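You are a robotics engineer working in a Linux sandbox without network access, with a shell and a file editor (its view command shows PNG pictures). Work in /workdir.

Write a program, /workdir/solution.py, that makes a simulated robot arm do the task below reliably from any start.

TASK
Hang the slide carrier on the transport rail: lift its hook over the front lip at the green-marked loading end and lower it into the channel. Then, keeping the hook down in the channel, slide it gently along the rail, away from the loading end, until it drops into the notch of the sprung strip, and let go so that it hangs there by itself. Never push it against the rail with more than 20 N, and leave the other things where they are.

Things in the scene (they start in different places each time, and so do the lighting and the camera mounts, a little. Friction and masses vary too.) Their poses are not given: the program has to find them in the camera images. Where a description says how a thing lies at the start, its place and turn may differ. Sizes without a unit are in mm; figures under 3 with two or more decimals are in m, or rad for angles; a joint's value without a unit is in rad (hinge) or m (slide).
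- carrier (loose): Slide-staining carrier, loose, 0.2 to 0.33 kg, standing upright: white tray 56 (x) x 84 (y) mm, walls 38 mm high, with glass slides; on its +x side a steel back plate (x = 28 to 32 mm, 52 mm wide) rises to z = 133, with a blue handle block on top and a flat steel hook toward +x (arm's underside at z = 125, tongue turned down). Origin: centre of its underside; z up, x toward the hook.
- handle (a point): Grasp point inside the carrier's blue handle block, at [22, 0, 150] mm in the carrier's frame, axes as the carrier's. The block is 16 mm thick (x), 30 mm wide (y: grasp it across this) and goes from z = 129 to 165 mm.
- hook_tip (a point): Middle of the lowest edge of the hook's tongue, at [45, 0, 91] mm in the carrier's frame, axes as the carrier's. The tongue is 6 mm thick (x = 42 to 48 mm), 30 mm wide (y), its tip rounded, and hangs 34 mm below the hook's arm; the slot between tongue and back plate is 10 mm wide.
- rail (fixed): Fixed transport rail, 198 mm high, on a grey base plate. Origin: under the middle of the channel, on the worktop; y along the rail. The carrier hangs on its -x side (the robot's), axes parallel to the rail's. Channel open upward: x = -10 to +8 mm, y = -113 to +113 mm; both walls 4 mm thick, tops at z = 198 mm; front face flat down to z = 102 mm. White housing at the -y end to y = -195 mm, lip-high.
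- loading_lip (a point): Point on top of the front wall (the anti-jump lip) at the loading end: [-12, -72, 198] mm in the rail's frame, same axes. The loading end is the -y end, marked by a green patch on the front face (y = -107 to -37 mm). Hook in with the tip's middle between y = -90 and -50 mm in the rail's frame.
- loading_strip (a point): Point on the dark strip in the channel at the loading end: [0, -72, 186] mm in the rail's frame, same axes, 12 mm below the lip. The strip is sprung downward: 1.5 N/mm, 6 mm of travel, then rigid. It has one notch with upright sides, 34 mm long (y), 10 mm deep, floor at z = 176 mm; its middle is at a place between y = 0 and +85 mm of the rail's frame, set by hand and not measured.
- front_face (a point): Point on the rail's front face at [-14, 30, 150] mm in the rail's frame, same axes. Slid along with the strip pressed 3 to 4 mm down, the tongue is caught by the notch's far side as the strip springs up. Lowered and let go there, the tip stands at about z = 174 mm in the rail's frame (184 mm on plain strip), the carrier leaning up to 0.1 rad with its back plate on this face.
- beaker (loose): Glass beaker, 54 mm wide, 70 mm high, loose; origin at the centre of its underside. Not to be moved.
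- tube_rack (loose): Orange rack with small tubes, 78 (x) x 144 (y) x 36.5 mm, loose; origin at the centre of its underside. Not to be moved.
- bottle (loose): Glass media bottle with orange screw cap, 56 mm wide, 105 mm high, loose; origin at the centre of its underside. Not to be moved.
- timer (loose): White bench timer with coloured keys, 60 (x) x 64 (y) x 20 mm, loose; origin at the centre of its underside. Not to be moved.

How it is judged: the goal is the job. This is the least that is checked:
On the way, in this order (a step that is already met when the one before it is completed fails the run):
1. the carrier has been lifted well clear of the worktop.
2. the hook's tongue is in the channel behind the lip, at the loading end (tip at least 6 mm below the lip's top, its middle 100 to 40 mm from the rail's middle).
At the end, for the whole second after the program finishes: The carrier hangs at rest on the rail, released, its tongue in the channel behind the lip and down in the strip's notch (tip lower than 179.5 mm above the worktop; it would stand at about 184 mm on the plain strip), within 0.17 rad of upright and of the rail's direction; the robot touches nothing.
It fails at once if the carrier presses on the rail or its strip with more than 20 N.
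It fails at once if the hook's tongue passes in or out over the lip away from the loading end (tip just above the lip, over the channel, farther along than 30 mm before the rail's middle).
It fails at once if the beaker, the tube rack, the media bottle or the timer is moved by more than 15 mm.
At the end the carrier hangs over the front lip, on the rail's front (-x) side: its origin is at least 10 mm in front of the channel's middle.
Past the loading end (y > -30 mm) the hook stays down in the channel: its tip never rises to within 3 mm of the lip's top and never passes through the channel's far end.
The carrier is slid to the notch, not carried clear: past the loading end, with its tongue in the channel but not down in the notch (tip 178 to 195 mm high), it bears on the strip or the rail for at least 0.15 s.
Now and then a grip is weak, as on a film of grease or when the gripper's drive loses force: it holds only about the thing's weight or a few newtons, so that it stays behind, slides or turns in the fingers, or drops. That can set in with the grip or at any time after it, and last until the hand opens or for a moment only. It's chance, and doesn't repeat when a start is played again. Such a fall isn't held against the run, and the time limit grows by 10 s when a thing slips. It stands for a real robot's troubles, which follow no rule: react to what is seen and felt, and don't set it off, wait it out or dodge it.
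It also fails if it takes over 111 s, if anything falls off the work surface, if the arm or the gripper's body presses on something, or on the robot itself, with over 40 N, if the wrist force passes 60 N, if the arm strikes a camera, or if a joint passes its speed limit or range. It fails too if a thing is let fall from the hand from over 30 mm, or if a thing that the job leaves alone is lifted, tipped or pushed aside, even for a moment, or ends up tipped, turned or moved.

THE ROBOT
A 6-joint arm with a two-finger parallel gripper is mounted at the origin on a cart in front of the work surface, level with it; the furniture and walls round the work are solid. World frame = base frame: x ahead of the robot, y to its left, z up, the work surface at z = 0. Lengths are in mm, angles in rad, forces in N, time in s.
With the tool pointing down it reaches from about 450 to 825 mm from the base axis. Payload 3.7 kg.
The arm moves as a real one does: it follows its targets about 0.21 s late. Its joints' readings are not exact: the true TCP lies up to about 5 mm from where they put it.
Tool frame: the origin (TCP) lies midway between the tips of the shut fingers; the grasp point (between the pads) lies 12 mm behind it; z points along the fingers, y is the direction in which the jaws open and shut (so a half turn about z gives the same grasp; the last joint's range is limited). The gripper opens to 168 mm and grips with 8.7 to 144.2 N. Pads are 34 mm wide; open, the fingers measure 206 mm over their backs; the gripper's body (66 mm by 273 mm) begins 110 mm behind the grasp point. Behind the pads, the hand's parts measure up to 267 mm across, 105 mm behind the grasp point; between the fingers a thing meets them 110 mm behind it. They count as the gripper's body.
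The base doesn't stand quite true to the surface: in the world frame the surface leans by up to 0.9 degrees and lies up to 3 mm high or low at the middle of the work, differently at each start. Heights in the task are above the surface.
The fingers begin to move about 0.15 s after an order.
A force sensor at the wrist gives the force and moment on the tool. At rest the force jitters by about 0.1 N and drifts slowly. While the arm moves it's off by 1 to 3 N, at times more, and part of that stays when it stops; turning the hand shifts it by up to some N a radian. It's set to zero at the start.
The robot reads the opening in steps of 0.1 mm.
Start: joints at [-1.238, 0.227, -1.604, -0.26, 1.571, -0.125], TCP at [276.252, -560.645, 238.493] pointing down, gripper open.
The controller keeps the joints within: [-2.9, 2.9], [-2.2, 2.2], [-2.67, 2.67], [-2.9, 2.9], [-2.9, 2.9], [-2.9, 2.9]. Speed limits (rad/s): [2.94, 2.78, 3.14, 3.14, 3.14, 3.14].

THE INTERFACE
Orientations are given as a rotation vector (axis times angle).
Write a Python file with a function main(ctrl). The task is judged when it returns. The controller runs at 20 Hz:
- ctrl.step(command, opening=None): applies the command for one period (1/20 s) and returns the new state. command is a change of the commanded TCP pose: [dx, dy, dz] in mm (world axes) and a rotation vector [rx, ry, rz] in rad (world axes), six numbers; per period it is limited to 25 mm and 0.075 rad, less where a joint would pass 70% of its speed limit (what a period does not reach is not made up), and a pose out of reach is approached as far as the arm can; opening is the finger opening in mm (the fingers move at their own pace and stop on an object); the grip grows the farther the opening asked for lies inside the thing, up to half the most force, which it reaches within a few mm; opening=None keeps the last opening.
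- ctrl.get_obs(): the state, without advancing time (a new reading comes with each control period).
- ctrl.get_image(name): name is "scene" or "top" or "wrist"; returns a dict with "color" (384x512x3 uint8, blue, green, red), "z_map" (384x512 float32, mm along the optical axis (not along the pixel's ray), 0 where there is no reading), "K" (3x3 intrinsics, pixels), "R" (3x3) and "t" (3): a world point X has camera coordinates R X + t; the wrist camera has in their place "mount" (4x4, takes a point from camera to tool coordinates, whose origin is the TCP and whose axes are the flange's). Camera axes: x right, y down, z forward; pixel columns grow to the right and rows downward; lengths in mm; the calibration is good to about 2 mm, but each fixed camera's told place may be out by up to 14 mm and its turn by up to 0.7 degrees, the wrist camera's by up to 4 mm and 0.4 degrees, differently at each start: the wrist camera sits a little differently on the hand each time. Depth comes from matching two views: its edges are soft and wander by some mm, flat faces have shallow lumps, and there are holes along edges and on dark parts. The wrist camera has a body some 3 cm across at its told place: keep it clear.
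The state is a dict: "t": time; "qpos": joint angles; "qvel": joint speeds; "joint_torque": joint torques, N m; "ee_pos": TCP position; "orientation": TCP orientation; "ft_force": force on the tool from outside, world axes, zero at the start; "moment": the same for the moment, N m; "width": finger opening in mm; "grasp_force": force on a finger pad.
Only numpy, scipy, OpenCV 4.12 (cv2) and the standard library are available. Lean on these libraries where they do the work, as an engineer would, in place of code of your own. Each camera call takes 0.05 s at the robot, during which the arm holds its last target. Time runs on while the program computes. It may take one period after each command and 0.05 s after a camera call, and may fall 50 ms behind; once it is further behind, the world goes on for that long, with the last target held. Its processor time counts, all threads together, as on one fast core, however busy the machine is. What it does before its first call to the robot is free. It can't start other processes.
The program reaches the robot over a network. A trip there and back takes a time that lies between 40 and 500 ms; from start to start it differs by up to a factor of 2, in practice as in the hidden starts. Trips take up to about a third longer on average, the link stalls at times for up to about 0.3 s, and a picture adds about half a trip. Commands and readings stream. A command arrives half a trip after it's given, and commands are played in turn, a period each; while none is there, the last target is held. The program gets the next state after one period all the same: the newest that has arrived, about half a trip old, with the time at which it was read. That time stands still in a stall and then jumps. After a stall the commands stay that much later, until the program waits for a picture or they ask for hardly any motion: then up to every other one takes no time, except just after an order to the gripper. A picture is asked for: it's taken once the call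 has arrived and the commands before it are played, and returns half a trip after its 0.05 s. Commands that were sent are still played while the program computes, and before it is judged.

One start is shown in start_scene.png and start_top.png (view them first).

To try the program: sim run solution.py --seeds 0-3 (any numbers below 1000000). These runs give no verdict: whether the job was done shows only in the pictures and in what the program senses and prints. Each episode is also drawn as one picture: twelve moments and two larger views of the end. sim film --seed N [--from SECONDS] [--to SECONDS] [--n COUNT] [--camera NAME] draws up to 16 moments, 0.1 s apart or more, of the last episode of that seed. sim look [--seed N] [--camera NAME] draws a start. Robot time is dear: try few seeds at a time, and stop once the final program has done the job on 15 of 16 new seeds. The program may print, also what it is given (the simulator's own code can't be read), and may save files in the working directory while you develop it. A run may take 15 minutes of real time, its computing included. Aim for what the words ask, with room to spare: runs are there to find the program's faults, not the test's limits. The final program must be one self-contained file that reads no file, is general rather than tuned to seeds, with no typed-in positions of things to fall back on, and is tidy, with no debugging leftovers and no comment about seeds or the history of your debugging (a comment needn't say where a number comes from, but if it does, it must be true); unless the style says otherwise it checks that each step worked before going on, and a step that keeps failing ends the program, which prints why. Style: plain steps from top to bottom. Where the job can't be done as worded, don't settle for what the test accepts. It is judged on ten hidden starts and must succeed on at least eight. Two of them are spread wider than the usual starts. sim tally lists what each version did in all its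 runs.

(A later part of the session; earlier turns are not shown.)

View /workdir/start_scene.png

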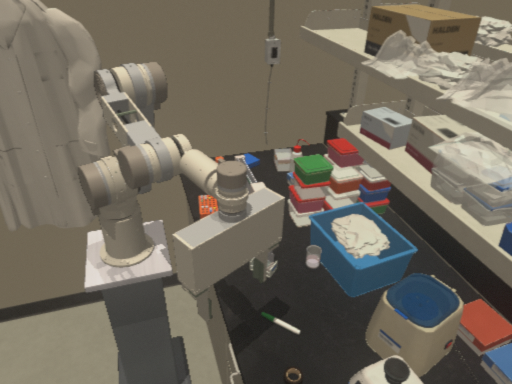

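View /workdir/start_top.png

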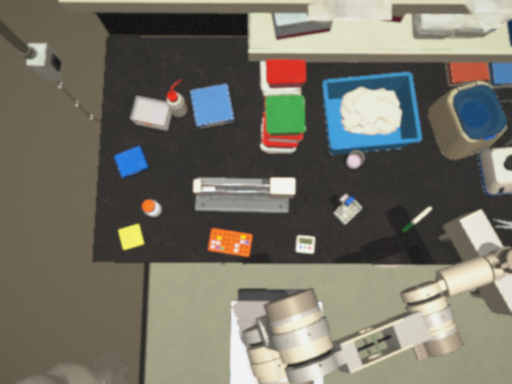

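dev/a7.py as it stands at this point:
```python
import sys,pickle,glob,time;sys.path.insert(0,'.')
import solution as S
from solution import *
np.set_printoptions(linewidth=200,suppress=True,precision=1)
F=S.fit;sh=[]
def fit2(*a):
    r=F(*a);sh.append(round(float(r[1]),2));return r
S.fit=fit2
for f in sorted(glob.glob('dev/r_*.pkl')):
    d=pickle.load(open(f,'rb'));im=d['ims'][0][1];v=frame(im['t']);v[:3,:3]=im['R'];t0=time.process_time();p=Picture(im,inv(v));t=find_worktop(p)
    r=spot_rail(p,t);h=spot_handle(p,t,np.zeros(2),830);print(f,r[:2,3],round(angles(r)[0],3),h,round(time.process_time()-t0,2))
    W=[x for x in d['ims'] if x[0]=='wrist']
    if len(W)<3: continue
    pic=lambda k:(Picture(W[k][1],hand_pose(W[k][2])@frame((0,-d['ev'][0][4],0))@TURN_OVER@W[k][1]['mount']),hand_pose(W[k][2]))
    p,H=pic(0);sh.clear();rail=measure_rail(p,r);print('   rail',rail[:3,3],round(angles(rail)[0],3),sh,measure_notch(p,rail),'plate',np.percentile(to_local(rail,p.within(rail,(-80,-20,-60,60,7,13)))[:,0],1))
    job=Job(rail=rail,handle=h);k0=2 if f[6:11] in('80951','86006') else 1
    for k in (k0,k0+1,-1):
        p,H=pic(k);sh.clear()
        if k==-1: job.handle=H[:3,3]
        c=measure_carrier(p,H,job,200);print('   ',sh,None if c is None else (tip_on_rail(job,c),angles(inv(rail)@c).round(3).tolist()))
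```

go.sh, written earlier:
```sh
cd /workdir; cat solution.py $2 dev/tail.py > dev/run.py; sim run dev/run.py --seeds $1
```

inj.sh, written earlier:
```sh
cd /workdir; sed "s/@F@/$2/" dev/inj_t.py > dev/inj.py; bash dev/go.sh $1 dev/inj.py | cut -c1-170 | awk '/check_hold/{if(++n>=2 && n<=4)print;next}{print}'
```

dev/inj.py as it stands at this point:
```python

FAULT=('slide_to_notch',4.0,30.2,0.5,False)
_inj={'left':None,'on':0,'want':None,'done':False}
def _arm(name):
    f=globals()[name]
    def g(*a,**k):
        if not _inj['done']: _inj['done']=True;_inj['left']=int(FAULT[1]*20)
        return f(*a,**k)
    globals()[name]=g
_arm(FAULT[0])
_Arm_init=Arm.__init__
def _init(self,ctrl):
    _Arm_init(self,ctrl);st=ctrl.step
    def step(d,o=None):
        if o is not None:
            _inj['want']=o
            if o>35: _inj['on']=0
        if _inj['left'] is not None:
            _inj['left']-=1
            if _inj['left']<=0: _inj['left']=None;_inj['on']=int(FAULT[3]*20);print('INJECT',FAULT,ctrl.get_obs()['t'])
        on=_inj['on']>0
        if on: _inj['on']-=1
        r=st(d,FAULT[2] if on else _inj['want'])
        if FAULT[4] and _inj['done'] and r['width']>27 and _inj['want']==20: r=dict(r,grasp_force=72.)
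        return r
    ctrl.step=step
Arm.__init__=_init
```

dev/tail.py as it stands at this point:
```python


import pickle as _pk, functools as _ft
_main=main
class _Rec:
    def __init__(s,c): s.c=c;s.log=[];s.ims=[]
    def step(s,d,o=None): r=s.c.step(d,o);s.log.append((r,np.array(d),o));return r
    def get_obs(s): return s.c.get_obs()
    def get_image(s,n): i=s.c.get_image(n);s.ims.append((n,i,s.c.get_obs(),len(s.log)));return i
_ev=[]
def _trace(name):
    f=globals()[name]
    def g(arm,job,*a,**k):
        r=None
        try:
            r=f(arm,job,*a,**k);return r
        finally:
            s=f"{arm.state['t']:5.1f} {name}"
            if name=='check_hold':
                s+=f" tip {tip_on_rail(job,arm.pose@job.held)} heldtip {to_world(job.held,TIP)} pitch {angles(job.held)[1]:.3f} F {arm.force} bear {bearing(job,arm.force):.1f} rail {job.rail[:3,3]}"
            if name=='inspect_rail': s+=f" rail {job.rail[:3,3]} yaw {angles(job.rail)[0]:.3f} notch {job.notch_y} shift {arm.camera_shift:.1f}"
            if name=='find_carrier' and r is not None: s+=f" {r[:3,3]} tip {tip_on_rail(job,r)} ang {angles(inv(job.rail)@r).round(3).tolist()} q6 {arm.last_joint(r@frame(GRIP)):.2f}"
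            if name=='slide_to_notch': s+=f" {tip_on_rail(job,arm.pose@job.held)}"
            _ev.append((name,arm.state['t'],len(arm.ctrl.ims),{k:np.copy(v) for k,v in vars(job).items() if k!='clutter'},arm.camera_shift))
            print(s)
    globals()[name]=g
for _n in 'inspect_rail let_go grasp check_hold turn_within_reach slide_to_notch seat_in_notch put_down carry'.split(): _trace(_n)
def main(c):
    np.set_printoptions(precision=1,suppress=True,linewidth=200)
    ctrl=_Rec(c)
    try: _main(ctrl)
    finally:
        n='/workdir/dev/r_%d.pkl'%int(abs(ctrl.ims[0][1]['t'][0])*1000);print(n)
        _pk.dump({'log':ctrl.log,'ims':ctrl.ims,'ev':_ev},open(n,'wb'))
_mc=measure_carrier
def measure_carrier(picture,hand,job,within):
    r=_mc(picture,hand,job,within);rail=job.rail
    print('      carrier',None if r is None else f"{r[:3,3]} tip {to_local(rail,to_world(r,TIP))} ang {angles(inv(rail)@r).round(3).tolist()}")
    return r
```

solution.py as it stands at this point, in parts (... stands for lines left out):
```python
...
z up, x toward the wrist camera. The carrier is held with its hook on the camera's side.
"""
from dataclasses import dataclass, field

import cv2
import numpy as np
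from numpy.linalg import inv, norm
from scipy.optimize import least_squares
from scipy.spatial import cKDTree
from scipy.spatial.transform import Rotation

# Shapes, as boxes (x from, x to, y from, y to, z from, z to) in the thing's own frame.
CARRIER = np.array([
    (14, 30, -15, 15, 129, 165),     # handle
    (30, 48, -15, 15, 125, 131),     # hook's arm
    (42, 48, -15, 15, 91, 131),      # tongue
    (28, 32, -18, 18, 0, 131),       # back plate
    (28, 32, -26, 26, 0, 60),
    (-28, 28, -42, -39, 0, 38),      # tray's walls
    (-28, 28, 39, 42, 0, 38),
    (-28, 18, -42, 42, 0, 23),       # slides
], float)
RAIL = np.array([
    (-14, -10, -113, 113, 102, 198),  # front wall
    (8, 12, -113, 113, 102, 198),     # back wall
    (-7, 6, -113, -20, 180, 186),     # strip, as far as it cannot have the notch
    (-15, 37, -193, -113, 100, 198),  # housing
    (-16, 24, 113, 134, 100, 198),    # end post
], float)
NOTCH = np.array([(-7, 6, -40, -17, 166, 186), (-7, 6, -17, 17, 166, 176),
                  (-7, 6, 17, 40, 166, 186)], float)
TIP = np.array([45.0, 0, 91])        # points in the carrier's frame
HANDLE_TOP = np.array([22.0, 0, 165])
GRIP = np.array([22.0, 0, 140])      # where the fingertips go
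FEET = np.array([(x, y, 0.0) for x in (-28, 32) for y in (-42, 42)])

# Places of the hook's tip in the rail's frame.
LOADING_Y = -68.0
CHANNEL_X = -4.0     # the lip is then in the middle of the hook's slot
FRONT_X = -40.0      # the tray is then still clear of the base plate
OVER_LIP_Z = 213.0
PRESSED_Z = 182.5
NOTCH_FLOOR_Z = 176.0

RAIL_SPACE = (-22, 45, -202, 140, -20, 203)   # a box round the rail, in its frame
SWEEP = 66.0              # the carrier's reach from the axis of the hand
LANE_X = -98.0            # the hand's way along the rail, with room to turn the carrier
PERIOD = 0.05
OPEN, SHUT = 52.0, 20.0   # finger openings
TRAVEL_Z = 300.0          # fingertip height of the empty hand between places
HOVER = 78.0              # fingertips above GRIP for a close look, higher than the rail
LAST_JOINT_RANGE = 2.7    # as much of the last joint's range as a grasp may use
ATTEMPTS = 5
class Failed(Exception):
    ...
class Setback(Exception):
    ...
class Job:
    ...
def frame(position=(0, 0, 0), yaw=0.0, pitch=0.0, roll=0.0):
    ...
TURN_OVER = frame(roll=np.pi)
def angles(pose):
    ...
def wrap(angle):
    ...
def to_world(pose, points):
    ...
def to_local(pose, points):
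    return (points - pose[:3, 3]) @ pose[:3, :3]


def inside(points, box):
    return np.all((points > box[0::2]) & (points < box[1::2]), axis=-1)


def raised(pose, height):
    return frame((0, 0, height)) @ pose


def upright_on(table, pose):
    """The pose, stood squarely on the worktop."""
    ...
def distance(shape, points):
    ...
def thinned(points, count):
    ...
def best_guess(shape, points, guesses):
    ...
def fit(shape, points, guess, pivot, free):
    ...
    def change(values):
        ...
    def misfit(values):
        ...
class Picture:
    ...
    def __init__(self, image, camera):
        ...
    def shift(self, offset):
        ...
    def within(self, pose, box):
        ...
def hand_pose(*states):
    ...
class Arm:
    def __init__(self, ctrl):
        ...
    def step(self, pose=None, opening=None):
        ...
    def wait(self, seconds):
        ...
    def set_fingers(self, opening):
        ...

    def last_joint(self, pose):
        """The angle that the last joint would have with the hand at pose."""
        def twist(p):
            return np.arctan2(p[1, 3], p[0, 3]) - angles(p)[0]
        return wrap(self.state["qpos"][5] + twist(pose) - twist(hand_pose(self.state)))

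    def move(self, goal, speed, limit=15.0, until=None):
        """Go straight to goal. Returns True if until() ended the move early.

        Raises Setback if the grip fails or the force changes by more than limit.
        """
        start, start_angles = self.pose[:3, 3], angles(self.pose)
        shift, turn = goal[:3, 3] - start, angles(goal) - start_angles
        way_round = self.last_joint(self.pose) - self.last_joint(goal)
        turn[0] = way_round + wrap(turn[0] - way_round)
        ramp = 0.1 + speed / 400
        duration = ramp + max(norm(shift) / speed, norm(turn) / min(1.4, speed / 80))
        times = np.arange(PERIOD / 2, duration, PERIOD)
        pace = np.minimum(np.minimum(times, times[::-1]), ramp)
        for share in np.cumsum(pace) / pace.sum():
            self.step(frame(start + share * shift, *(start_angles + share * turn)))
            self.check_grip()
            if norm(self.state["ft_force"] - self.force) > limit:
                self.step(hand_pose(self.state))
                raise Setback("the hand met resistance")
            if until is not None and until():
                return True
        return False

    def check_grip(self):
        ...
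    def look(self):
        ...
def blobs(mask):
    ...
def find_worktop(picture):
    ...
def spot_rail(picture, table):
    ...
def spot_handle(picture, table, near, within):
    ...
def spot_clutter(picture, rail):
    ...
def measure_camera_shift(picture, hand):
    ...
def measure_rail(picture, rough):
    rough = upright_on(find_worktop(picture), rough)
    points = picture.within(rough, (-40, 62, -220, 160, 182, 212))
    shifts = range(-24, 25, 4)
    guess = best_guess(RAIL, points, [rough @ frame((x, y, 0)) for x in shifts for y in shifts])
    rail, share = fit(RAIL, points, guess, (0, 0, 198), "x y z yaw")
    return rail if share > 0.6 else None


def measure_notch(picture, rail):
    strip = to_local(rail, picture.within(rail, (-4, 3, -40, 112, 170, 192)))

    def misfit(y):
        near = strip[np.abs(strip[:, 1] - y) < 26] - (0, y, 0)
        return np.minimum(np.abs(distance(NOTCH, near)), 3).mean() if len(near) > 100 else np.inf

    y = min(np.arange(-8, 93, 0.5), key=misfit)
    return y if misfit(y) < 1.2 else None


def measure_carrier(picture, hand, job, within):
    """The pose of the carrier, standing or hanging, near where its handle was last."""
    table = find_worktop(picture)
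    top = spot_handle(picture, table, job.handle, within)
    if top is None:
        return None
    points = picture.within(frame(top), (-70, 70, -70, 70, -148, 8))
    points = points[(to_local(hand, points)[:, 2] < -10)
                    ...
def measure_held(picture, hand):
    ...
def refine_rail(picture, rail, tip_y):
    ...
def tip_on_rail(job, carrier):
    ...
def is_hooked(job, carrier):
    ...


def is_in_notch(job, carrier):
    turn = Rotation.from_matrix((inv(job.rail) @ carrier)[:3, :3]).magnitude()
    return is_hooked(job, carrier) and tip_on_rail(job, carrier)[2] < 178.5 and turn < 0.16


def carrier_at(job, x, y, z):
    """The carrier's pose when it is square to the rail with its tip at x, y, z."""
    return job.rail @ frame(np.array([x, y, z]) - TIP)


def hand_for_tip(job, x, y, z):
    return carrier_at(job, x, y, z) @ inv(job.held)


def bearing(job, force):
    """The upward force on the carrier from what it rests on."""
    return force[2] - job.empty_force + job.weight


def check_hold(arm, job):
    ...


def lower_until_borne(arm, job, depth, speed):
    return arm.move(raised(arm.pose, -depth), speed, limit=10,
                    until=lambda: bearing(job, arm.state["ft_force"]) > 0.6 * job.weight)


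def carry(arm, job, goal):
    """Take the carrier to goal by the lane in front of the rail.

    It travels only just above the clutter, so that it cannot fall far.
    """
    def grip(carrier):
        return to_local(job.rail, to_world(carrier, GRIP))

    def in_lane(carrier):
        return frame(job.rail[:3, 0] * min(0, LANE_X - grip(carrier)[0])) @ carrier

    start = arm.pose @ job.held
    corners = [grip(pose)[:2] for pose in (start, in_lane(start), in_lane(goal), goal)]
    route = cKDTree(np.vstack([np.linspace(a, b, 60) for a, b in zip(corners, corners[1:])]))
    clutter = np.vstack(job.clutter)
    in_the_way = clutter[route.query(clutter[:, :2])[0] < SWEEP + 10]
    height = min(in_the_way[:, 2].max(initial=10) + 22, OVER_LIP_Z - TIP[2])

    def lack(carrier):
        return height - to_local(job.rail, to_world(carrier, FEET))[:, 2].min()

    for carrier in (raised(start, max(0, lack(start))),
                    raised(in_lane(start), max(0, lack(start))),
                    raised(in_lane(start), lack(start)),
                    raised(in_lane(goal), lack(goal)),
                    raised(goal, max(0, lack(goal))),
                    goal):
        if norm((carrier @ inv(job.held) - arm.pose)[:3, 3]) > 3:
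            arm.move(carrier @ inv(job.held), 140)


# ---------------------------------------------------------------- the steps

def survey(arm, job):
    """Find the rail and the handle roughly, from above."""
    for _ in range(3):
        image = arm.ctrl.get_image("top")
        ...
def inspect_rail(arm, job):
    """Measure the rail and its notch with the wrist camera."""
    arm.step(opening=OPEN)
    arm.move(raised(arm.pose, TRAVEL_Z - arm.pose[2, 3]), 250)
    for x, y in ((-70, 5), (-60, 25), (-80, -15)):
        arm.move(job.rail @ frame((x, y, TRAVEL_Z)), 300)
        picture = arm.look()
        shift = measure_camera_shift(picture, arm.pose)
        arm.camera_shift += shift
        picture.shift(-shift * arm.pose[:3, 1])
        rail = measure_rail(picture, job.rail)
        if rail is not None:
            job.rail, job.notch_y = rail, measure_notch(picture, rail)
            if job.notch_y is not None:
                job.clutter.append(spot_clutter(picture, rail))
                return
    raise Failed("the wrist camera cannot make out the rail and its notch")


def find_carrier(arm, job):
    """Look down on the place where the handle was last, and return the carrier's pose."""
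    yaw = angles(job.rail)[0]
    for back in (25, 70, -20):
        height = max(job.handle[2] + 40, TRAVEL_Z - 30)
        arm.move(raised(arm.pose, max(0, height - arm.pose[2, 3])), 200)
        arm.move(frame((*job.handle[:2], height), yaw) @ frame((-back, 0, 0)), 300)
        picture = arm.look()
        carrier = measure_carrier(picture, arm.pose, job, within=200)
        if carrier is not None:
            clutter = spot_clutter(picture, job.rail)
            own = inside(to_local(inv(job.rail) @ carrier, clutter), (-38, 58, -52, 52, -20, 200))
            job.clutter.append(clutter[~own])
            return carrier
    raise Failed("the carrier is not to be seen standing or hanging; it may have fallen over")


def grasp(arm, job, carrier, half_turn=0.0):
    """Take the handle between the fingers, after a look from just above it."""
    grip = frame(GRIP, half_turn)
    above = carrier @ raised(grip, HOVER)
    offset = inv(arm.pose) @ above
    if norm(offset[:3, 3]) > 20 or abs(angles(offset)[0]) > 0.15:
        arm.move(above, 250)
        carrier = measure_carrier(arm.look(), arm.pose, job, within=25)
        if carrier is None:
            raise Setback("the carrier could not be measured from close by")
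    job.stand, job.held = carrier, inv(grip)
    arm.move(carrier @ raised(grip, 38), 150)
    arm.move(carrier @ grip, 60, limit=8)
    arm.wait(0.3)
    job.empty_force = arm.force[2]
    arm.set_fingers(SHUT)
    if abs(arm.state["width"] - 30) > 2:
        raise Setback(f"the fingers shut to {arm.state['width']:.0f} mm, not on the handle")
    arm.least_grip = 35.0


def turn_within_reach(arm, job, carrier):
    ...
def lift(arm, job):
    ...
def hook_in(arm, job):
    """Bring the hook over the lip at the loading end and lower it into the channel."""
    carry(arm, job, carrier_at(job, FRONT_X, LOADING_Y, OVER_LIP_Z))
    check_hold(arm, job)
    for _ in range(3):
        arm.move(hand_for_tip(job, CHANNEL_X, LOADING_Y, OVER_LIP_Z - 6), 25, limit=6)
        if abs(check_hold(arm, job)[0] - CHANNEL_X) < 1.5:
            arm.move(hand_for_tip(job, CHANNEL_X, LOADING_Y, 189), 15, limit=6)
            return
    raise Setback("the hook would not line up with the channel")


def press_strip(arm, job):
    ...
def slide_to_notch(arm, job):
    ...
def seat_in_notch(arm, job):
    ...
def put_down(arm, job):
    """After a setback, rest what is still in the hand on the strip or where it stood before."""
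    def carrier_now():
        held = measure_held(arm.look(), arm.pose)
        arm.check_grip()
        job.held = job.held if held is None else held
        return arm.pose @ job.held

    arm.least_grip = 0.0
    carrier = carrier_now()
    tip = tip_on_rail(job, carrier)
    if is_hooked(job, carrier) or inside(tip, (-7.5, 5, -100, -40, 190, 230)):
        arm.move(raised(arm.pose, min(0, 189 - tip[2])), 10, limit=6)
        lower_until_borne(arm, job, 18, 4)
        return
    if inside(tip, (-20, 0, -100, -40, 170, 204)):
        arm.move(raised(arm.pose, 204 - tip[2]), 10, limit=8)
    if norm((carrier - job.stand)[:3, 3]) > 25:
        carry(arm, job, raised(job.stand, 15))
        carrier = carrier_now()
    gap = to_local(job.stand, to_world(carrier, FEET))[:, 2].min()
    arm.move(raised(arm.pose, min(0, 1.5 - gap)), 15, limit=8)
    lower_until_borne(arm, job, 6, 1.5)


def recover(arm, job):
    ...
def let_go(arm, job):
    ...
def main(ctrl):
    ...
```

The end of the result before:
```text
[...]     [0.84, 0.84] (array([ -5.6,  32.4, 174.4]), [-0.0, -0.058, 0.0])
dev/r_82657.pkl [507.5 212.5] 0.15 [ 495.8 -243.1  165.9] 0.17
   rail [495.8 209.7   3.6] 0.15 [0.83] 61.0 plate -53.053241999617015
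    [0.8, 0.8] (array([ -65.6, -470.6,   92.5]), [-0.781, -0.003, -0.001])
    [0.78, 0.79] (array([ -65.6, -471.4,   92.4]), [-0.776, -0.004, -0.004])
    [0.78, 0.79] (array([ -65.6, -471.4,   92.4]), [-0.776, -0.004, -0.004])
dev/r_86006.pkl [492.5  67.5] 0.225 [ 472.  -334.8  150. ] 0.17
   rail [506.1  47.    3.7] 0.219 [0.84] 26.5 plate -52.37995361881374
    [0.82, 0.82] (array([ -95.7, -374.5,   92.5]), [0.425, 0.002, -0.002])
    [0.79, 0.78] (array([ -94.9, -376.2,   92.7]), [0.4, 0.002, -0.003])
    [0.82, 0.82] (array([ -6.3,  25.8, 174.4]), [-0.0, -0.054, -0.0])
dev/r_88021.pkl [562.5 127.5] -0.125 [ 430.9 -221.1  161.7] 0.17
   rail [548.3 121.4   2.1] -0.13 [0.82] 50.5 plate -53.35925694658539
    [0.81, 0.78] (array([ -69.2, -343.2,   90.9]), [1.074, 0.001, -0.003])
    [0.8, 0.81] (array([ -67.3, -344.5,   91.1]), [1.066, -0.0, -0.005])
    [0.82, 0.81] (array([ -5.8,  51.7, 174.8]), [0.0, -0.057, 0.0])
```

```bash
cd /workdir; python3 - <<'E'
s=open('solution.py').read()
def rep(a,b):
    global s
    assert s.count(a)==1,(a,s.count(a)); s=s.replace(a,b)
rep("FRONT_X = -40.0","FRONT_X = -44.0")
rep("""    guess = best_guess(RAIL, points, [rough @ frame((x, y, 0)) for x in shifts for y in shifts])
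    rail, share = fit(RAIL, points, guess, (0, 0, 198), "x y z yaw")
""","""    rail = best_guess(RAIL, points, [rough @ frame((x, y, 0)) for x in shifts for y in shifts])
    for _ in range(2):
        rail, share = fit(RAIL, points, rail, (0, 0, 198), "x y z yaw")
        points = picture.within(rail, (-22, 44, -200, 140, 183, 204))
""")
open('solution.py','w').write(s)
E
OMP_NUM_THREADS=1 python3 dev/a7.py | grep rail
bash dev/inj.sh 8 "('hook_in',2.0,30.3,0.6,False)" & sleep 3; wait; bash dev/inj.sh 9 "('hook_in',7.0,29.9,30,True)"; bash dev/inj.sh 10 "('slide_to_notch',4.0,30.2,0.5,False)"
```

```text
   rail [551.5 113.8   8.7] -0.003 [0.81, 0.82] 84.0 plate -52.3141994399673
   rail [536.3  40.2   4.7] -0.068 [0.85, 0.85] 26.0 plate -53.2532635894389
   rail [551.8 133.9   2.4] 0.071 [0.86, 0.86] 8.5 plate -53.12881164480574
   rail [585.9 270.8   3.4] 0.157 [0.82, 0.82] 75.0 plate -51.7877170701282
   rail [515.3 131.1   2. ] 0.118 [0.87, 0.87] 0.5 plate -53.37323184174061
   rail [531.3 224.9   2.6] -0.118 [0.82, 0.82] 53.0 plate -51.252525671908764
   rail [597.8  47.1   6.8] 0.114 [0.84, 0.85] 32.5 plate -52.99710640791525
   rail [495.8 209.8   3.5] 0.151 [0.83, 0.83] 61.0 plate -53.094508000476296
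   rail [506.   47.    3.7] 0.219 [0.84, 0.84] 26.5 plate -52.306015631541406
   rail [548.4 121.5   2.1] -0.131 [0.82, 0.83] 50.5 plate -53.345824517421626
seed 8: ran (35.94 s, 1.27 s of it while the program computed)
  peaks (forces smoothed over 0.04 s; joint_speed as a share of its limit): {'wrist_N': 3.26, 'joint_speed': 0.33}
  printed:
      6.3 inspect_rail rail [586.5 271.2   3.2] yaw 0.151 notch 74.5 shift 1.6
          carrier [ 543.  -367.3    3.4] tip [-108.9 -591.1   90.4] ang [0.83, 0.004, -0.002]
          carrier [ 543.7 -366.3    4. ] tip [-108.7 -589.9   91.1] ang [0.838, 0.0, -0.007]
     17.3 grasp
    INJECT ('hook_in', 2.0, 30.3, 0.6, False) 20.9667
     21.5 carry
    At 21 s the grip lost its force; taking a fresh grip.
     22.6 put_down
    While it was being put down, the carrier left the fingers.
     24.6 let_go
          carrier None
          carrier None
          carrier None
          carrier None
    Stopped: the carrier is not to be seen standing or hanging; it may have fallen over.
    /workdir/dev/r_66797.pkl
seed 8 drawn, picture: /workdir/pics/film_19_8.png
1 run
seed 9: ran (55.69 s, 0.81 s of it while the program computed)
  peaks (forces smoothed over 0.04 s; joint_speed as a share of its limit): {'wrist_N': 4.1, 'joint_speed': 0.33}
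  printed:
      6.3 inspect_rail rail [495.8 210.3   3.5] yaw 0.150 notch 60.5 shift -1.5
          carrier [ 465.5 -239.3    6.1] tip [ -65.  -471.3   92.6] ang [-0.78, -0.003, -0.002]
          carrier [ 464.8 -241.     6. ] tip [ -65.3 -472.2   92.5] ang [-0.764, -0.004, -0.004]
     16.8 grasp
     24.3 carry
     25.6 check_hold tip [-45.1 -68.  213.3] heldtip [ 23.5   0.  -48.7] pitch -0.010 F [-0.5  0.3 -3.3] bear 0.0 rail [497.  210.4   3.3]
    INJECT ('hook_in', 7.0, 29.9, 30, True) 26.35
     28.8 check_hold tip [ -4.3 -68.  207. ] heldtip [ 23.5   0.  -48.7] pitch -0.010 F [-0.4  0.4 -3.1] bear 0.1 rail [497.2 210.5   3.3]
     32.7 check_hold tip [ -2. -68. 183.] heldtip [ 25.2   0.  -48. ] pitch -0.039 F [-0.4  0.3  1.2] bear 4.5 rail [497.  210.4   3.5]
     46.4 slide_to_notch [ -4.   59.8 182.5]
     50.5 seat_in_notch
     52.6 let_go
          carrier [444.2 264.5  84.2] tip [ -5.   61.2 174.7] ang [-0.0, -0.069, 0.0]
    Done: the carrier hangs in the notch, its tip 174.7 mm above the worktop.
    /workdir/dev/r_82657.pkl
seed 9 drawn, picture: /workdir/pics/film_20_9.png
1 run
seed 10: ran (63.28 s, 1.06 s of it while the program computed)
  peaks (forces smoothed over 0.04 s; joint_speed as a share of its limit): {'wrist_N': 28.26, 'joint_speed': 0.45}
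  printed:
      6.5 inspect_rail rail [555.3 147.2   3.1] yaw -0.095 notch 89.5 shift 2.5
          carrier [ 511.1 -298.1    1.1] tip [  -9.2 -491.6   94.4] ang [-1.737, -0.003, 0.002]
          carrier [ 515.4 -297.8    1.5] tip [  -4.4 -490.8   95. ] ang [-1.711, -0.005, 0.008]
     18.0 grasp
     26.3 carry
     27.8 check_hold tip [-45.5 -68.1 213. ] heldtip [ 23.7   0.  -48.5] pitch -0.003 F [-0.  -0.4 -3.2] bear 0.1 rail [556.9 147.1   3.2]
     31.1 check_hold tip [ -3.5 -68.  206.5] heldtip [ 24.1   0.  -48.5] pitch -0.007 F [-0.1 -0.3 -3. ] bear 0.2 rail [556.8 147.1   3.7]
     35.1 check_hold tip [ -4.  -68.  182.7] heldtip [ 24.    0.  -48.4] pitch -0.008 F [-0.1 -1.   2.3] bear 5.5 rail [556.8 147.1   3.7]
    INJECT ('slide_to_notch', 4.0, 30.2, 0.5, False) 39.8417
     40.5 slide_to_notch [ -4.   -0.4 182.4]
    At 41 s the grip lost its force; taking a fresh grip.
     42.1 put_down
     44.4 let_go
          carrier [510.6 150.8  95. ] tip [ -6.8   0.4 184.1] ang [-0.0, -0.053, 0.0]
     49.0 grasp
     53.6 slide_to_notch [ -3.5  22.8 182.1]
    At 54 s the hand met resistance; taking a fresh grip.
     57.7 put_down
     60.0 let_go
          carrier [512.4 172.8  85.3] tip [ -6.6  22.4 174.3] ang [0.0, -0.049, 0.0]
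    Done: the carrier hangs in the notch, its tip 174.3 mm above the worktop.
    /workdir/dev/r_69495.pkl
seed 10 drawn, picture: /workdir/pics/film_21_10.png
1 run
```

```bash
cd /workdir; sim film --seed 8 --from 21.0 --to 22.2 --n 12 --camera wrist; python3 - <<'E'
import sys,pickle,glob,time;sys.path.insert(0,'.')
from solution import *
np.set_printoptions(linewidth=200,suppress=True,precision=1)
d=pickle.load(open('dev/r_66797.pkl','rb'))
for o,_,_ in d['log']:
    if 19<o['t']<22 : print(round(o['t'],2),o['ee_pos'],o['width'],round(o['grasp_force']),o['ft_force'])
out=[]
for f in sorted(glob.glob('dev/r_*.pkl')):
    d=pickle.load(open(f,'rb'));W=[x for x in d['ims'] if x[0]=='wrist'];rail=d['ev'][0][3]['rail']
    p=Picture(W[0][1],hand_pose(W[0][2])@frame((0,-d['ev'][0][4],0))@TURN_OVER@W[0][1]['mount'])
    s=to_local(rail,p.within(rail,(-4,3,-110,125,150,205)));img=np.zeros((150,1000,3),np.uint8)
    img[((200-s[:,2])*3).astype(int).clip(0,149),((s[:,1]+110)*4).astype(int)]=255;out.append(img)
while len(out)%2: out.append(img*0)
cv2.imwrite('m.png',np.hstack([np.vstack(out[::2]),np.vstack(out[1::2])]))
E
```

View /workdir/m.png

```text
picture: /workdir/pics/part_2_8.png
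19.02 [ 555.5 -347.2  161.8] 29.638 72 [ 1.5  0.7 -2.2]
19.07 [ 555.5 -347.2  161.8] 29.638 72 [ 1.5  0.9 -2.2]
19.12 [ 555.5 -347.2  161.8] 29.638 72 [ 1.4  0.9 -2.3]
19.18 [ 555.5 -347.2  161.8] 29.638 72 [ 1.5  0.9 -2.2]
19.23 [ 555.5 -347.2  161.8] 29.638 72 [ 1.6  0.8 -2.2]
19.28 [ 555.5 -347.2  161.8] 29.638 72 [ 1.5  0.9 -2.3]
19.33 [ 555.5 -347.2  161.8] 29.638 72 [ 1.5  0.8 -2.4]
19.38 [ 555.5 -347.2  161.8] 29.638 72 [ 1.7  0.9 -2.3]
19.43 [ 555.5 -347.2  161.8] 29.638 72 [ 1.4  0.9 -2.3]
19.47 [ 555.4 -347.2  161.9] 29.638 72 [ 1.6  0.9 -2.4]
19.52 [ 555.3 -347.1  162.2] 29.638 72 [ 1.8  1.1 -2.8]
19.58 [ 555.2 -347.   163.4] 29.638 72 [ 1.4  1.  -3.2]
19.62 [ 555.2 -347.   164.7] 29.638 72 [ 0.9  1.5 -2.7]
19.68 [ 555.2 -347.   166.9] 29.638 72 [ 1.4  1.7 -2.3]
19.73 [ 555.2 -347.   170. ] 29.638 72 [ 1.3  1.5 -2.7]
19.78 [ 555.3 -347.1  174.7] 29.638 72 [ 0.8  0.9 -2.8]
19.82 [ 555.3 -347.1  178.7] 29.638 72 [ 0.9  0.8 -2.7]
19.88 [ 555.4 -347.2  184.3] 29.638 72 [ 1.4  1.1 -2.5]
19.93 [ 555.6 -347.3  190.5] 29.638 72 [ 1.9  1.  -2.4]
19.98 [ 555.8 -347.5  198.2] 29.638 72 [ 1.7  1.  -2.3]
20.03 [ 555.9 -347.6  204.8] 29.638 72 [ 1.4  1.8 -0.9]
20.07 [ 556.1 -347.7  210.1] 29.638 72 [ 1.7  1.6 -0.8]
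20.12 [ 556.2 -347.8  215.8] 29.638 72 [ 1.5  1.1 -1.1]
20.18 [ 556.2 -347.8  220.8] 29.638 72 [ 1.4  0.9 -1.2]
20.23 [ 556.1 -347.8  224.9] 29.638 72 [ 1.8  1.2 -1.6]
20.27 [ 556.  -347.7  227.9] 29.638 72 [ 1.4  0.5 -0.9]
20.33 [ 555.9 -347.5  230.5] 29.638 72 [ 1.8  0.2 -1.1]
20.38 [ 555.8 -347.4  231.6] 29.638 72 [ 1.4  0.3 -1.2]
20.42 [ 555.6 -347.3  232.4] 29.638 72 [ 1.4  0.7 -1.7]
20.48 [ 555.1 -346.9  232.8] 29.638 72 [ 0.8  0.8 -3.2]
20.52 [ 555.  -346.5  233.4] 29.638 72 [ 1.1  0.  -2.4]
20.57 [ 554.9 -345.3  233.8] 29.638 72 [ 2.  -0.2 -1.9]
20.63 [ 554.4 -342.4  233.8] 29.638 72 [ 2.3 -0.3 -1.7]
20.68 [ 553.9 -338.9  233.6] 29.638 72 [ 1.4  0.6 -2.2]
20.73 [ 553.7 -335.6  233.6] 29.638 72 [ 1.6 -0.2 -2.2]
20.78 [ 553.3 -330.1  233.7] 29.638 72 [ 1.4  0.3 -2.9]
20.82 [ 553.  -325.7  233.9] 29.638 72 [ 2.3 -0.4 -2.5]
20.88 [ 552.5 -319.7  234.1] 29.638 72 [ 1.7  0.6 -2.3]
20.93 [ 551.9 -312.3  234.4] 29.638 72 [ 1.7  0.8 -2.4]
20.97 [ 551.6 -307.9  234.5] 29.638 72 [ 1.6 -0.3 -1.9]
21.02 [ 550.9 -300.   234.7] 29.638 72 [ 1.   1.3 -1.7]
21.08 [ 550.1 -292.2  234.8] 29.638 72 [ 0.9  1.6 -2.1]
21.13 [ 549.5 -285.6  234.9] 29.638 72 [ 1.5  0.6 -2.3]
21.18 [ 548.9 -280.   234.9] 29.638 72 [ 2.4  0.2 -2.1]
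21.23 [ 548.1 -272.2  234.8] 29.638 72 [ 2.   0.2 -1.7]
21.27 [ 547.5 -266.5  234.8] 29.638 72 [ 1.8  0.2 -1.9]
21.33 [ 546.7 -258.4  234.8] 29.638 72 [ 1.2  1.5 -1.6]
21.38 [ 546.1 -252.7  234.8] 29.638 72 [ 1.1  1.1 -2.7]
21.42 [ 545.5 -246.9  234.8] 29.638 72 [ 1.5  0.4 -2.6]
21.48 [ 544.7 -238.8  234.8] 30.075999999999997 0 [ 1.4 -0.1 -0.1]
21.52 [ 544.1 -231.9  235. ] 30.221999999999998 0 [1.  0.  0.5]
21.58 [ 543.4 -223.8  235.2] 30.221999999999998 0 [ 0.5 -0.1  0.3]
21.63 [ 542.7 -216.9  235.2] 30.221999999999998 0 [ 1.1  0.7 -0.3]
21.68 [ 542.1 -211.1  235.2] 30.368 0 [1.8 1.1 0.4]
21.73 [ 541.4 -204.1  235.2] 30.368 0 [ 0.7  0.8 -0.5]
21.77 [ 540.7 -197.1  235.2] 30.368 0 [ 1.6  0.2 -0.4]
21.82 [ 539.9 -190.1  235.1] 30.368 0 [ 1.7  1.1 -0.4]
21.88 [ 539.2 -182.4  235.2] 30.368 0 [0.8 2.2 0.5]
21.93 [ 538.8 -177.8  235.4] 30.368 0 [ 1.1  2.3 -0.1]
```

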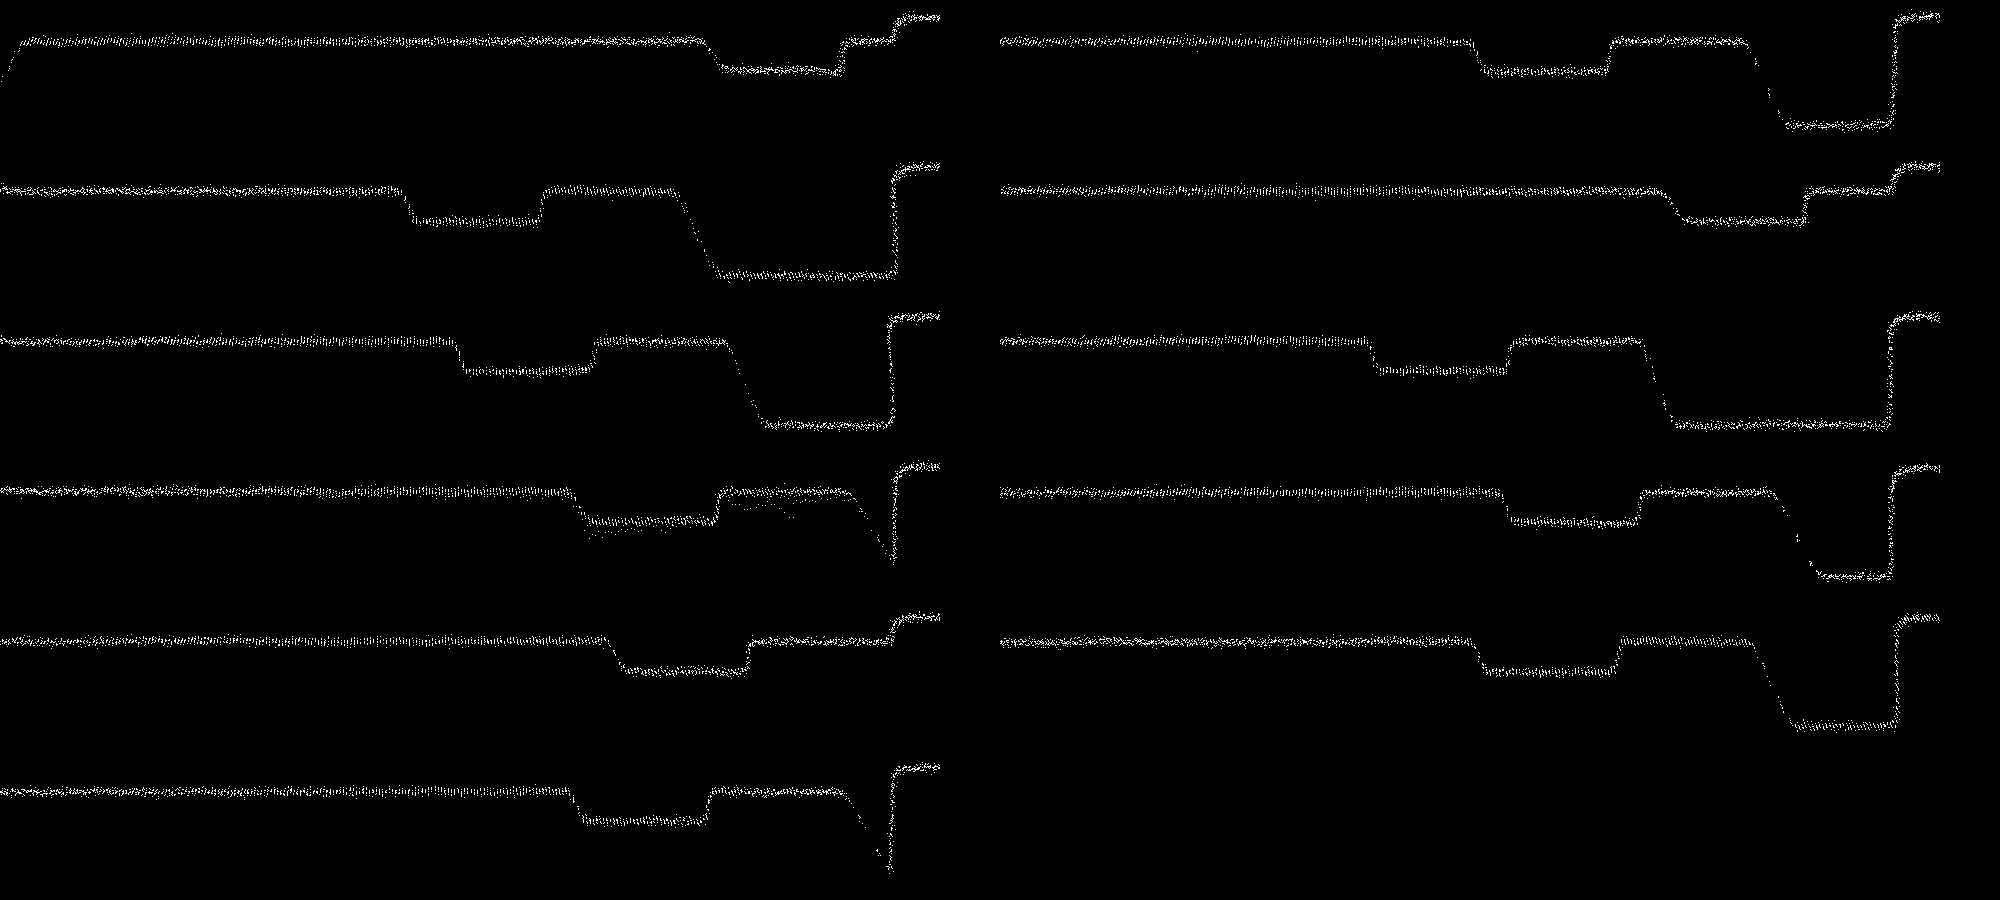

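View /workdir/pics/part_2_8.png

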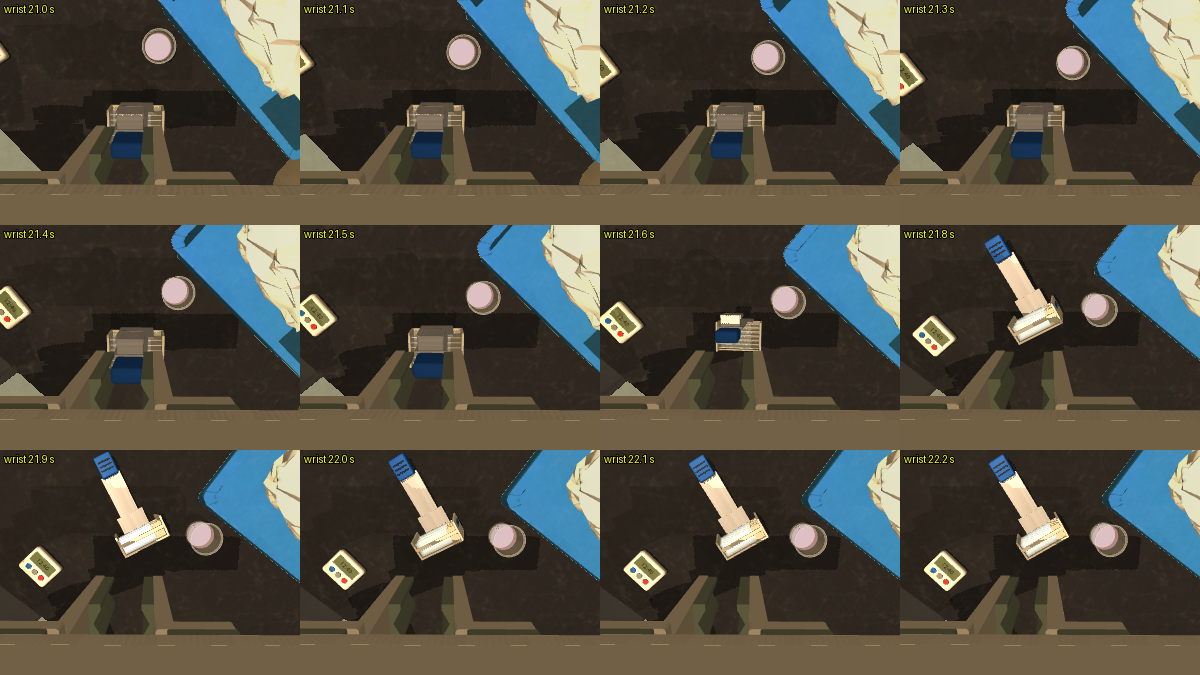

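```bash
cd /workdir; python3 - <<'E'
import re
s=open('solution.py').read()
def rep(a,b):
    global s
    assert s.count(a)==1,(a,s.count(a)); s=s.replace(a,b)
def func(name,new):
    global s
    m=re.search(r'^def %s\(.*?(?=\n\n\n|\Z)'%name,s,re.S|re.M); s=s[:m.start()]+new.strip('\n')+s[m.end():]
rep("""NOTCH = np.array([(-7, 6, -40, -17, 166, 186), (-7, 6, -17, 17, 166, 176),
                  (-7, 6, 17, 40, 166, 186)], float)
""","")
func('measure_notch','''
def measure_notch(picture, rail):
    """The middle of the first dip in the strip, if that has the notch's length and depth."""
    strip = to_local(rail, picture.within(rail, (-3, 3, -60, 112, 140, 195)))
    if len(strip) < 500:
        return None
    strip = strip[np.argsort(strip[:, 1])]
    y, z = strip[:, 1], median_filter(strip[:, 2], 15)
    near = np.argmax(z < 181)
    far = near + np.argmax((z[near:] > 181) & (y[near:] > y[near] + 5))
    if not 28 < y[far] - y[near] < 38 or abs(np.median(z[near:far]) - NOTCH_FLOOR_Z) > 2.5:
        return None
    return (y[near] + y[far]) / 2
''')
rep("from scipy.optimize","from scipy.ndimage import median_filter\nfrom scipy.optimize")
rep("from scipy.spatial import cKDTree\n","")
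rep("SWEEP = 66.0              # the carrier's reach from the axis of the hand\n","CARRIER_SPACE = (-42, 52, -56, 56, -200, 200)  # the ground the carrier needs, in its frame\n")
rep("(-38, 58, -52, 52, -20, 200))","CARRIER_SPACE)")
rep('''    def move(self, goal''','''    def path(self, start, goal, shares):
        """Poses on the straight way from start to goal, turning the way the last joint can."""
        shift, turn = (goal - start)[:3, 3], angles(goal) - angles(start)
        way_round = self.last_joint(start) - self.last_joint(goal)
        turn[0] = way_round + wrap(turn[0] - way_round)
        return [frame(start[:3, 3] + s * shift, *(angles(start) + s * turn)) for s in shares]

    def move(self, goal''')
rep('''        start, start_angles = self.pose[:3, 3], angles(self.pose)
        shift, turn = goal[:3, 3] - start, angles(goal) - start_angles
        way_round = self.last_joint(self.pose) - self.last_joint(goal)
        turn[0] = way_round + wrap(turn[0] - way_round)
        ramp = 0.1 + speed / 400
        duration = ramp + max(norm(shift) / speed, norm(turn) / min(1.4, speed / 80))
''','''        halfway, = self.path(self.pose, goal, [0.5])
        length, turn = 2 * np.array(apart(self.pose, halfway))
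        ramp = 0.1 + speed / 400
        duration = ramp + max(length / speed, turn / min(1.4, speed / 80))
''')
rep('''        for share in np.cumsum(pace) / pace.sum():
            self.step(frame(start + share * shift, *(start_angles + share * turn)))
''','''        for pose in self.path(self.pose, goal, np.cumsum(pace) / pace.sum()):
            self.step(pose)
''')
rep('''def raised(''','''def apart(a, b):
    """The distance and the angle between two poses."""
    change = inv(a) @ b
    return norm(change[:3, 3]), Rotation.from_matrix(change[:3, :3]).magnitude()


def raised(''')
rep('''    turn = Rotation.from_matrix((inv(job.rail) @ carrier)[:3, :3]).magnitude()
''','''    _, turn = apart(job.rail, carrier)
''')
rep('''    offset = inv(arm.pose) @ above
    if norm(offset[:3, 3]) > 20 or abs(angles(offset)[0]) > 0.15:
''','''    length, turn = apart(arm.pose, above)
    if length > 20 or turn > 0.15:
''')
rep("if norm((carrier - job.stand)[:3, 3]) > 25:","if apart(carrier, job.stand)[0] > 25:")
func('carry','''
def carry(arm, job, goal):
    """Take the hand to goal by the lane in front of the rail.

    The carrier travels only just above the clutter, so that it cannot fall far.
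    """
    def in_lane(hand):
        x = to_local(job.rail, hand[:3, 3])[0]
        return frame(job.rail[:3, 0] * min(0, LANE_X - x)) @ hand

    start = arm.pose
    corners = (start, in_lane(start), in_lane(goal), goal)
    clutter = thinned(np.vstack(job.clutter), 3000)
    tallest = 10.0
    for a, b in zip(corners, corners[1:]):
        for hand in arm.path(a, b, np.linspace(0, 1, 25)):
            below = inside(to_local(inv(job.rail) @ hand @ job.held, clutter), CARRIER_SPACE)
            tallest = clutter[below, 2].max(initial=tallest)
    height = min(tallest + 18, OVER_LIP_Z - TIP[2])

    def lack(hand):
        return height - to_local(job.rail, to_world(hand @ job.held, FEET))[:, 2].min()

    for hand in (raised(start, max(0, lack(start))),
                 raised(in_lane(start), max(0, lack(start))),
                 raised(in_lane(start), lack(start)),
                 raised(in_lane(goal), lack(goal)),
                 raised(goal, max(0, lack(goal))),
                 goal):
        if apart(arm.pose, hand)[0] > 3:
            arm.move(hand, 140)
''')
rep("carry(arm, job, carrier_at(job, FRONT_X","carry(arm, job, hand_for_tip(job, FRONT_X")
rep("carry(arm, job, raised(job.stand, 15))","carry(arm, job, raised(job.stand @ inv(job.held), 15))")
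func('carrier_at','@@@')
s=s.replace("@@@\n\n\n","")
func('hand_for_tip','''
def hand_for_tip(job, x, y, z):
    """The hand's pose that holds the carrier square to the rail with its tip at x, y, z."""
    return job.rail @ frame(np.array([x, y, z]) - TIP) @ inv(job.held)
''')
open('solution.py','w').write(s)
t=open('dev/tail.py').read()
t=t.replace("            _ev.append","""            if name=='carry': s+=f" median hand z {np.median([o['ee_pos'][2] for o,_,_ in arm.ctrl.log[-70:-25]])-140-job.rail[2,3]:.0f}"\n            _ev.append""")
open('dev/tail.py','w').write(t)
E
OMP_NUM_THREADS=1 python3 dev/a7.py | grep rail; bash dev/go.sh 11-18 > out.txt; grep -v -e check_hold -e 'let_go' -e 'seat_in' -e drawn out.txt | cut -c1-160
```

```text
   rail [551.5 113.8   8.7] -0.003 [0.81, 0.82] 84.85130808570761 plate -52.3141994399673
   rail [536.3  40.2   4.7] -0.068 [0.85, 0.85] 26.07879702065584 plate -53.2532635894389
   rail [551.8 133.9   2.4] 0.071 [0.86, 0.86] 8.90653503085846 plate -53.12881164480574
   rail [586.  270.7   3.4] 0.154 [0.82, 0.82] 75.21899215885406 plate -51.67215105772627
   rail [555.3 147.2   3.1] -0.095 [0.84, 0.84] 21.724833340809983 plate -53.03652345444601
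   rail [515.3 131.1   2. ] 0.118 [0.87, 0.87] 0.531673148991203 plate -53.37323184174061
   rail [531.3 224.9   2.6] -0.118 [0.82, 0.82] 52.43886453020663 plate -51.252525671908764
   rail [597.8  47.1   6.8] 0.114 [0.84, 0.85] 32.84450747767187 plate -52.99710640791525
   rail [495.8 210.2   3.6] 0.149 [0.82, 0.82] 60.94718626913546 plate -53.069888278258844
   rail [506.   47.    3.7] 0.219 [0.84, 0.84] 26.340953470785294 plate -52.306015631541406
   rail [548.4 121.5   2.1] -0.131 [0.82, 0.83] 50.79419968013566 plate -53.345824517421626
seed 11: ran (50.67 s, 0.86 s of it while the program computed)
  peaks (forces smoothed over 0.04 s; joint_speed as a share of its limit): {'wrist_N': 4.26, 'joint_speed': 0.46}
  printed:
      5.7 inspect_rail rail [577.6  47.2  -0.2] yaw -0.150 notch 11.888535087428663 shift -1.4
          carrier [ 492.2 -398.5    1.6] tip [ -45.4 -488.8   90.1] ang [-2.224, -0.002, 0.003]
          carrier [ 497.5 -394.4    2.2] tip [ -40.3 -485.2   90.4] ang [-2.215, 0.006, -0.004]
     16.8 grasp
     24.6 carry median hand z 41
     41.9 slide_to_notch [ -4.   11.7 182.5]
          carrier [534.2  66.1  80.9] tip [ -6.   11.7 174.6] ang [0.0, -0.058, 0.0]
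    Done: the carrier hangs in the notch, its tip 174.6 mm above the worktop.
    /workdir/dev/r_63702.pkl
seed 12: ran (64.38 s, 1.24 s of it while the program computed)
  peaks (forces smoothed over 0.04 s; joint_speed as a share of its limit): {'wrist_N': 8.62, 'joint_speed': 0.45}
  printed:
      6.0 inspect_rail rail [535.8 112.4   6.7] yaw -0.093 notch 30.449112707576855 shift 0.5
          carrier [ 451.7 -386.9    9.3] tip [ -74.9 -479.9   94. ] ang [2.561, 0.003, 0.003]
          carrier [ 452.4 -388.     9.6] tip [ -73.9 -480.4   94.3] ang [2.543, 0.004, 0.0]
     16.1 grasp
     18.9 turn_within_reach
          carrier [ 453.2 -388.    10.7] tip [ -80.7 -502.1   95.3] ang [3.066, 0.003, 0.004]
          carrier [ 449.4 -389.6   10.4] tip [ -84.6 -503.1   94.9] ang [3.06, 0.007, 0.011]
     29.6 grasp
     37.5 carry median hand z 119
     55.5 slide_to_notch [ -4.   28.8 182.5]
          carrier [493.6 146.7  87.4] tip [ -5.9  30.3 174.7] ang [-0.0, -0.067, 0.0]
    Done: the carrier hangs in the notch, its tip 174.7 mm above the worktop.
    /workdir/dev/r_58566.pkl
seed 13: ran (64.41 s, 1.22 s of it while the program computed)
  peaks (forces smoothed over 0.04 s; joint_speed as a share of its limit): {'wrist_N': 8.34, 'joint_speed': 0.45}
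  printed:
      6.0 inspect_rail rail [549.2 141.    5.4] yaw -0.075 notch 47.05943918898488 shift -1.8
          carrier [ 500.1 -312.6    3.6] tip [ -56.7 -439.    90.6] ang [2.76, 0.003, 0.002]
          carrier [ 499.9 -312.7    3.8] tip [ -56.5 -438.3   90.9] ang [2.742, 0.002, 0.004]
     15.7 grasp
     18.4 turn_within_reach
          carrier [ 501.3 -312.8    4.8] tip [ -58.8 -457.9   91.8] ang [-3.095, 0.003, 0.004]
          carrier [ 497.4 -311.2    4. ] tip [ -62.2 -457.    91.3] ang [-3.1, -0.003, -0.003]
     28.9 grasp
     36.6 carry median hand z 121
     55.7 slide_to_notch [ -4.   46.7 182.5]
          carrier [508.6 189.9  87.4] tip [ -5.5  46.  175.2] ang [-0.0, -0.063, 0.0]
    Done: the carrier hangs in the notch, its tip 175.2 mm above the worktop.
    /workdir/dev/r_94815.pkl
seed 14: ran (54.15 s, 0.92 s of it while the program computed)
  peaks (forces smoothed over 0.04 s; joint_speed as a share of its limit): {'wrist_N': 4.0, 'joint_speed': 0.44}
  printed:
      6.0 inspect_rail rail [493.6  43.    3.6] yaw 0.182 notch 56.09032479205506 shift -0.8
          carrier [ 368.4 -235.7    4. ] tip [-166.6 -295.5   92.7] ang [-1.413, -0.003, -0.0]
          carrier [ 370.8 -234.6    4.3] tip [-162.5 -294.5   93. ] ang [-1.372, -0.004, 0.002]
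     16.9 grasp
     22.8 carry median hand z 96
     44.6 slide_to_notch [ -4.   53.9 182.5]
          carrier [436.9  88.8  84.6] tip [ -6.2  55.2 175. ] ang [-0.0, -0.052, 0.0]
    Done: the carrier hangs in the notch, its tip 175.0 mm above the worktop.
    /workdir/dev/r_90482.pkl
seed 15: ran (52.39 s, 0.96 s of it while the program computed)
  peaks (forces smoothed over 0.04 s; joint_speed as a share of its limit): {'wrist_N': 4.29, 'joint_speed': 0.44}
  printed:
      5.8 inspect_rail rail [506.2  67.    2.6] yaw -0.051 notch 58.616176828274874 shift 4.0
          carrier [ 397.4 -275.5   -1.5] tip [ -97.4 -302.8   92.6] ang [1.708, 0.003, -0.001]
          carrier [ 397.8 -277.7   -0.9] tip [ -98.6 -304.2   92.7] ang [1.737, 0.014, -0.004]
     16.5 grasp
     22.3 carry median hand z 64
     43.5 slide_to_notch [ -4.   57.2 182.5]
          carrier [464.9 125.8  85.1] tip [ -6.4  58.  174.7] ang [0.0, -0.057, -0.0]
    Done: the carrier hangs in the notch, its tip 174.7 mm above the worktop.
    /workdir/dev/r_84405.pkl
seed 16: ran (70.93 s, 1.3 s of it while the program computed)
  peaks (forces smoothed over 0.04 s; joint_speed as a share of its limit): {'wrist_N': 8.15, 'joint_speed': 0.45}
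  printed:
      6.4 inspect_rail rail [568.5 175.9   6. ] yaw -0.023 notch 53.745764164416244 shift 0.8
          carrier [ 498.4 -350.     9.2] tip [ -93.1 -498.9   91.4] ang [2.465, 0.003, 0.002]
          carrier [ 498.7 -347.5    9.5] tip [ -93.2 -497.    91.7] ang [2.477, 0.001, 0.001]
     17.1 grasp
     20.0 turn_within_reach
          carrier [ 499.7 -347.7   10.4] tip [-101.9 -523.8   92.6] ang [3.122, 0.002, 0.004]
          carrier [ 504.4 -347.8   10. ] tip [ -97.7 -523.7   92.1] ang [3.112, 0.007, 0.0]
     31.5 grasp
     39.6 carry median hand z 122
     61.6 slide_to_notch [ -4.   52.4 182.5]
          carrier [523.5 230.3  87.9] tip [ -6.6  53.  174.9] ang [0.0, -0.055, 0.0]
    Done: the carrier hangs in the notch, its tip 174.9 mm above the worktop.
    /workdir/dev/r_60140.pkl
seed 17: ran (51.13 s, 1.05 s of it while the program computed)
  peaks (forces smoothed over 0.04 s; joint_speed as a share of its limit): {'wrist_N': 4.03, 'joint_speed': 0.32}
  printed:
      6.2 inspect_rail rail [521.6 123.    8.6] yaw -0.018 notch 17.90484919979566 shift 0.6
          carrier [ 420.2 -195.4    4.5] tip [ -63.1 -289.2   91.2] ang [0.752, 0.001, -0.002]
          carrier [ 419.5 -191.9    4.3] tip [ -64.1 -285.4   91. ] ang [0.761, 0.0, -0.003]
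     16.4 grasp
     22.8 carry median hand z 95
     41.6 slide_to_notch [ -4.   18.3 182.5]
          carrier [478.  140.8  89.7] tip [ -5.5  18.  174.8] ang [0.0, -0.066, -0.0]
    Done: the carrier hangs in the notch, its tip 174.8 mm above the worktop.
    /workdir/dev/r_89460.pkl
seed 18: ran (56.33 s, 0.89 s of it while the program computed)
  peaks (forces smoothed over 0.04 s; joint_speed as a share of its limit): {'wrist_N': 3.92, 'joint_speed': 0.43}
  printed:
      6.3 inspect_rail rail [599.4 138.9   9.1] yaw -0.133 notch 83.37820763913422 shift -0.6
          carrier [ 565.  -250.9    7.2] tip [  30.7 -347.8   91.8] ang [1.271, 0.002, -0.002]
          carrier [ 566.  -252.4    7.7] tip [  31.7 -348.9   92.2] ang [1.268, 0.003, -0.006]
     16.9 grasp
     24.5 carry median hand z 34
     47.2 slide_to_notch [ -4.   81.2 182.5]
          carrier [562.8 226.7  90.7] tip [ -6.   82.8 175.2] ang [-0.0, -0.055, 0.0]
    Done: the carrier hangs in the notch, its tip 175.2 mm above the worktop.
    /workdir/dev/r_95037.pkl
8 run
```

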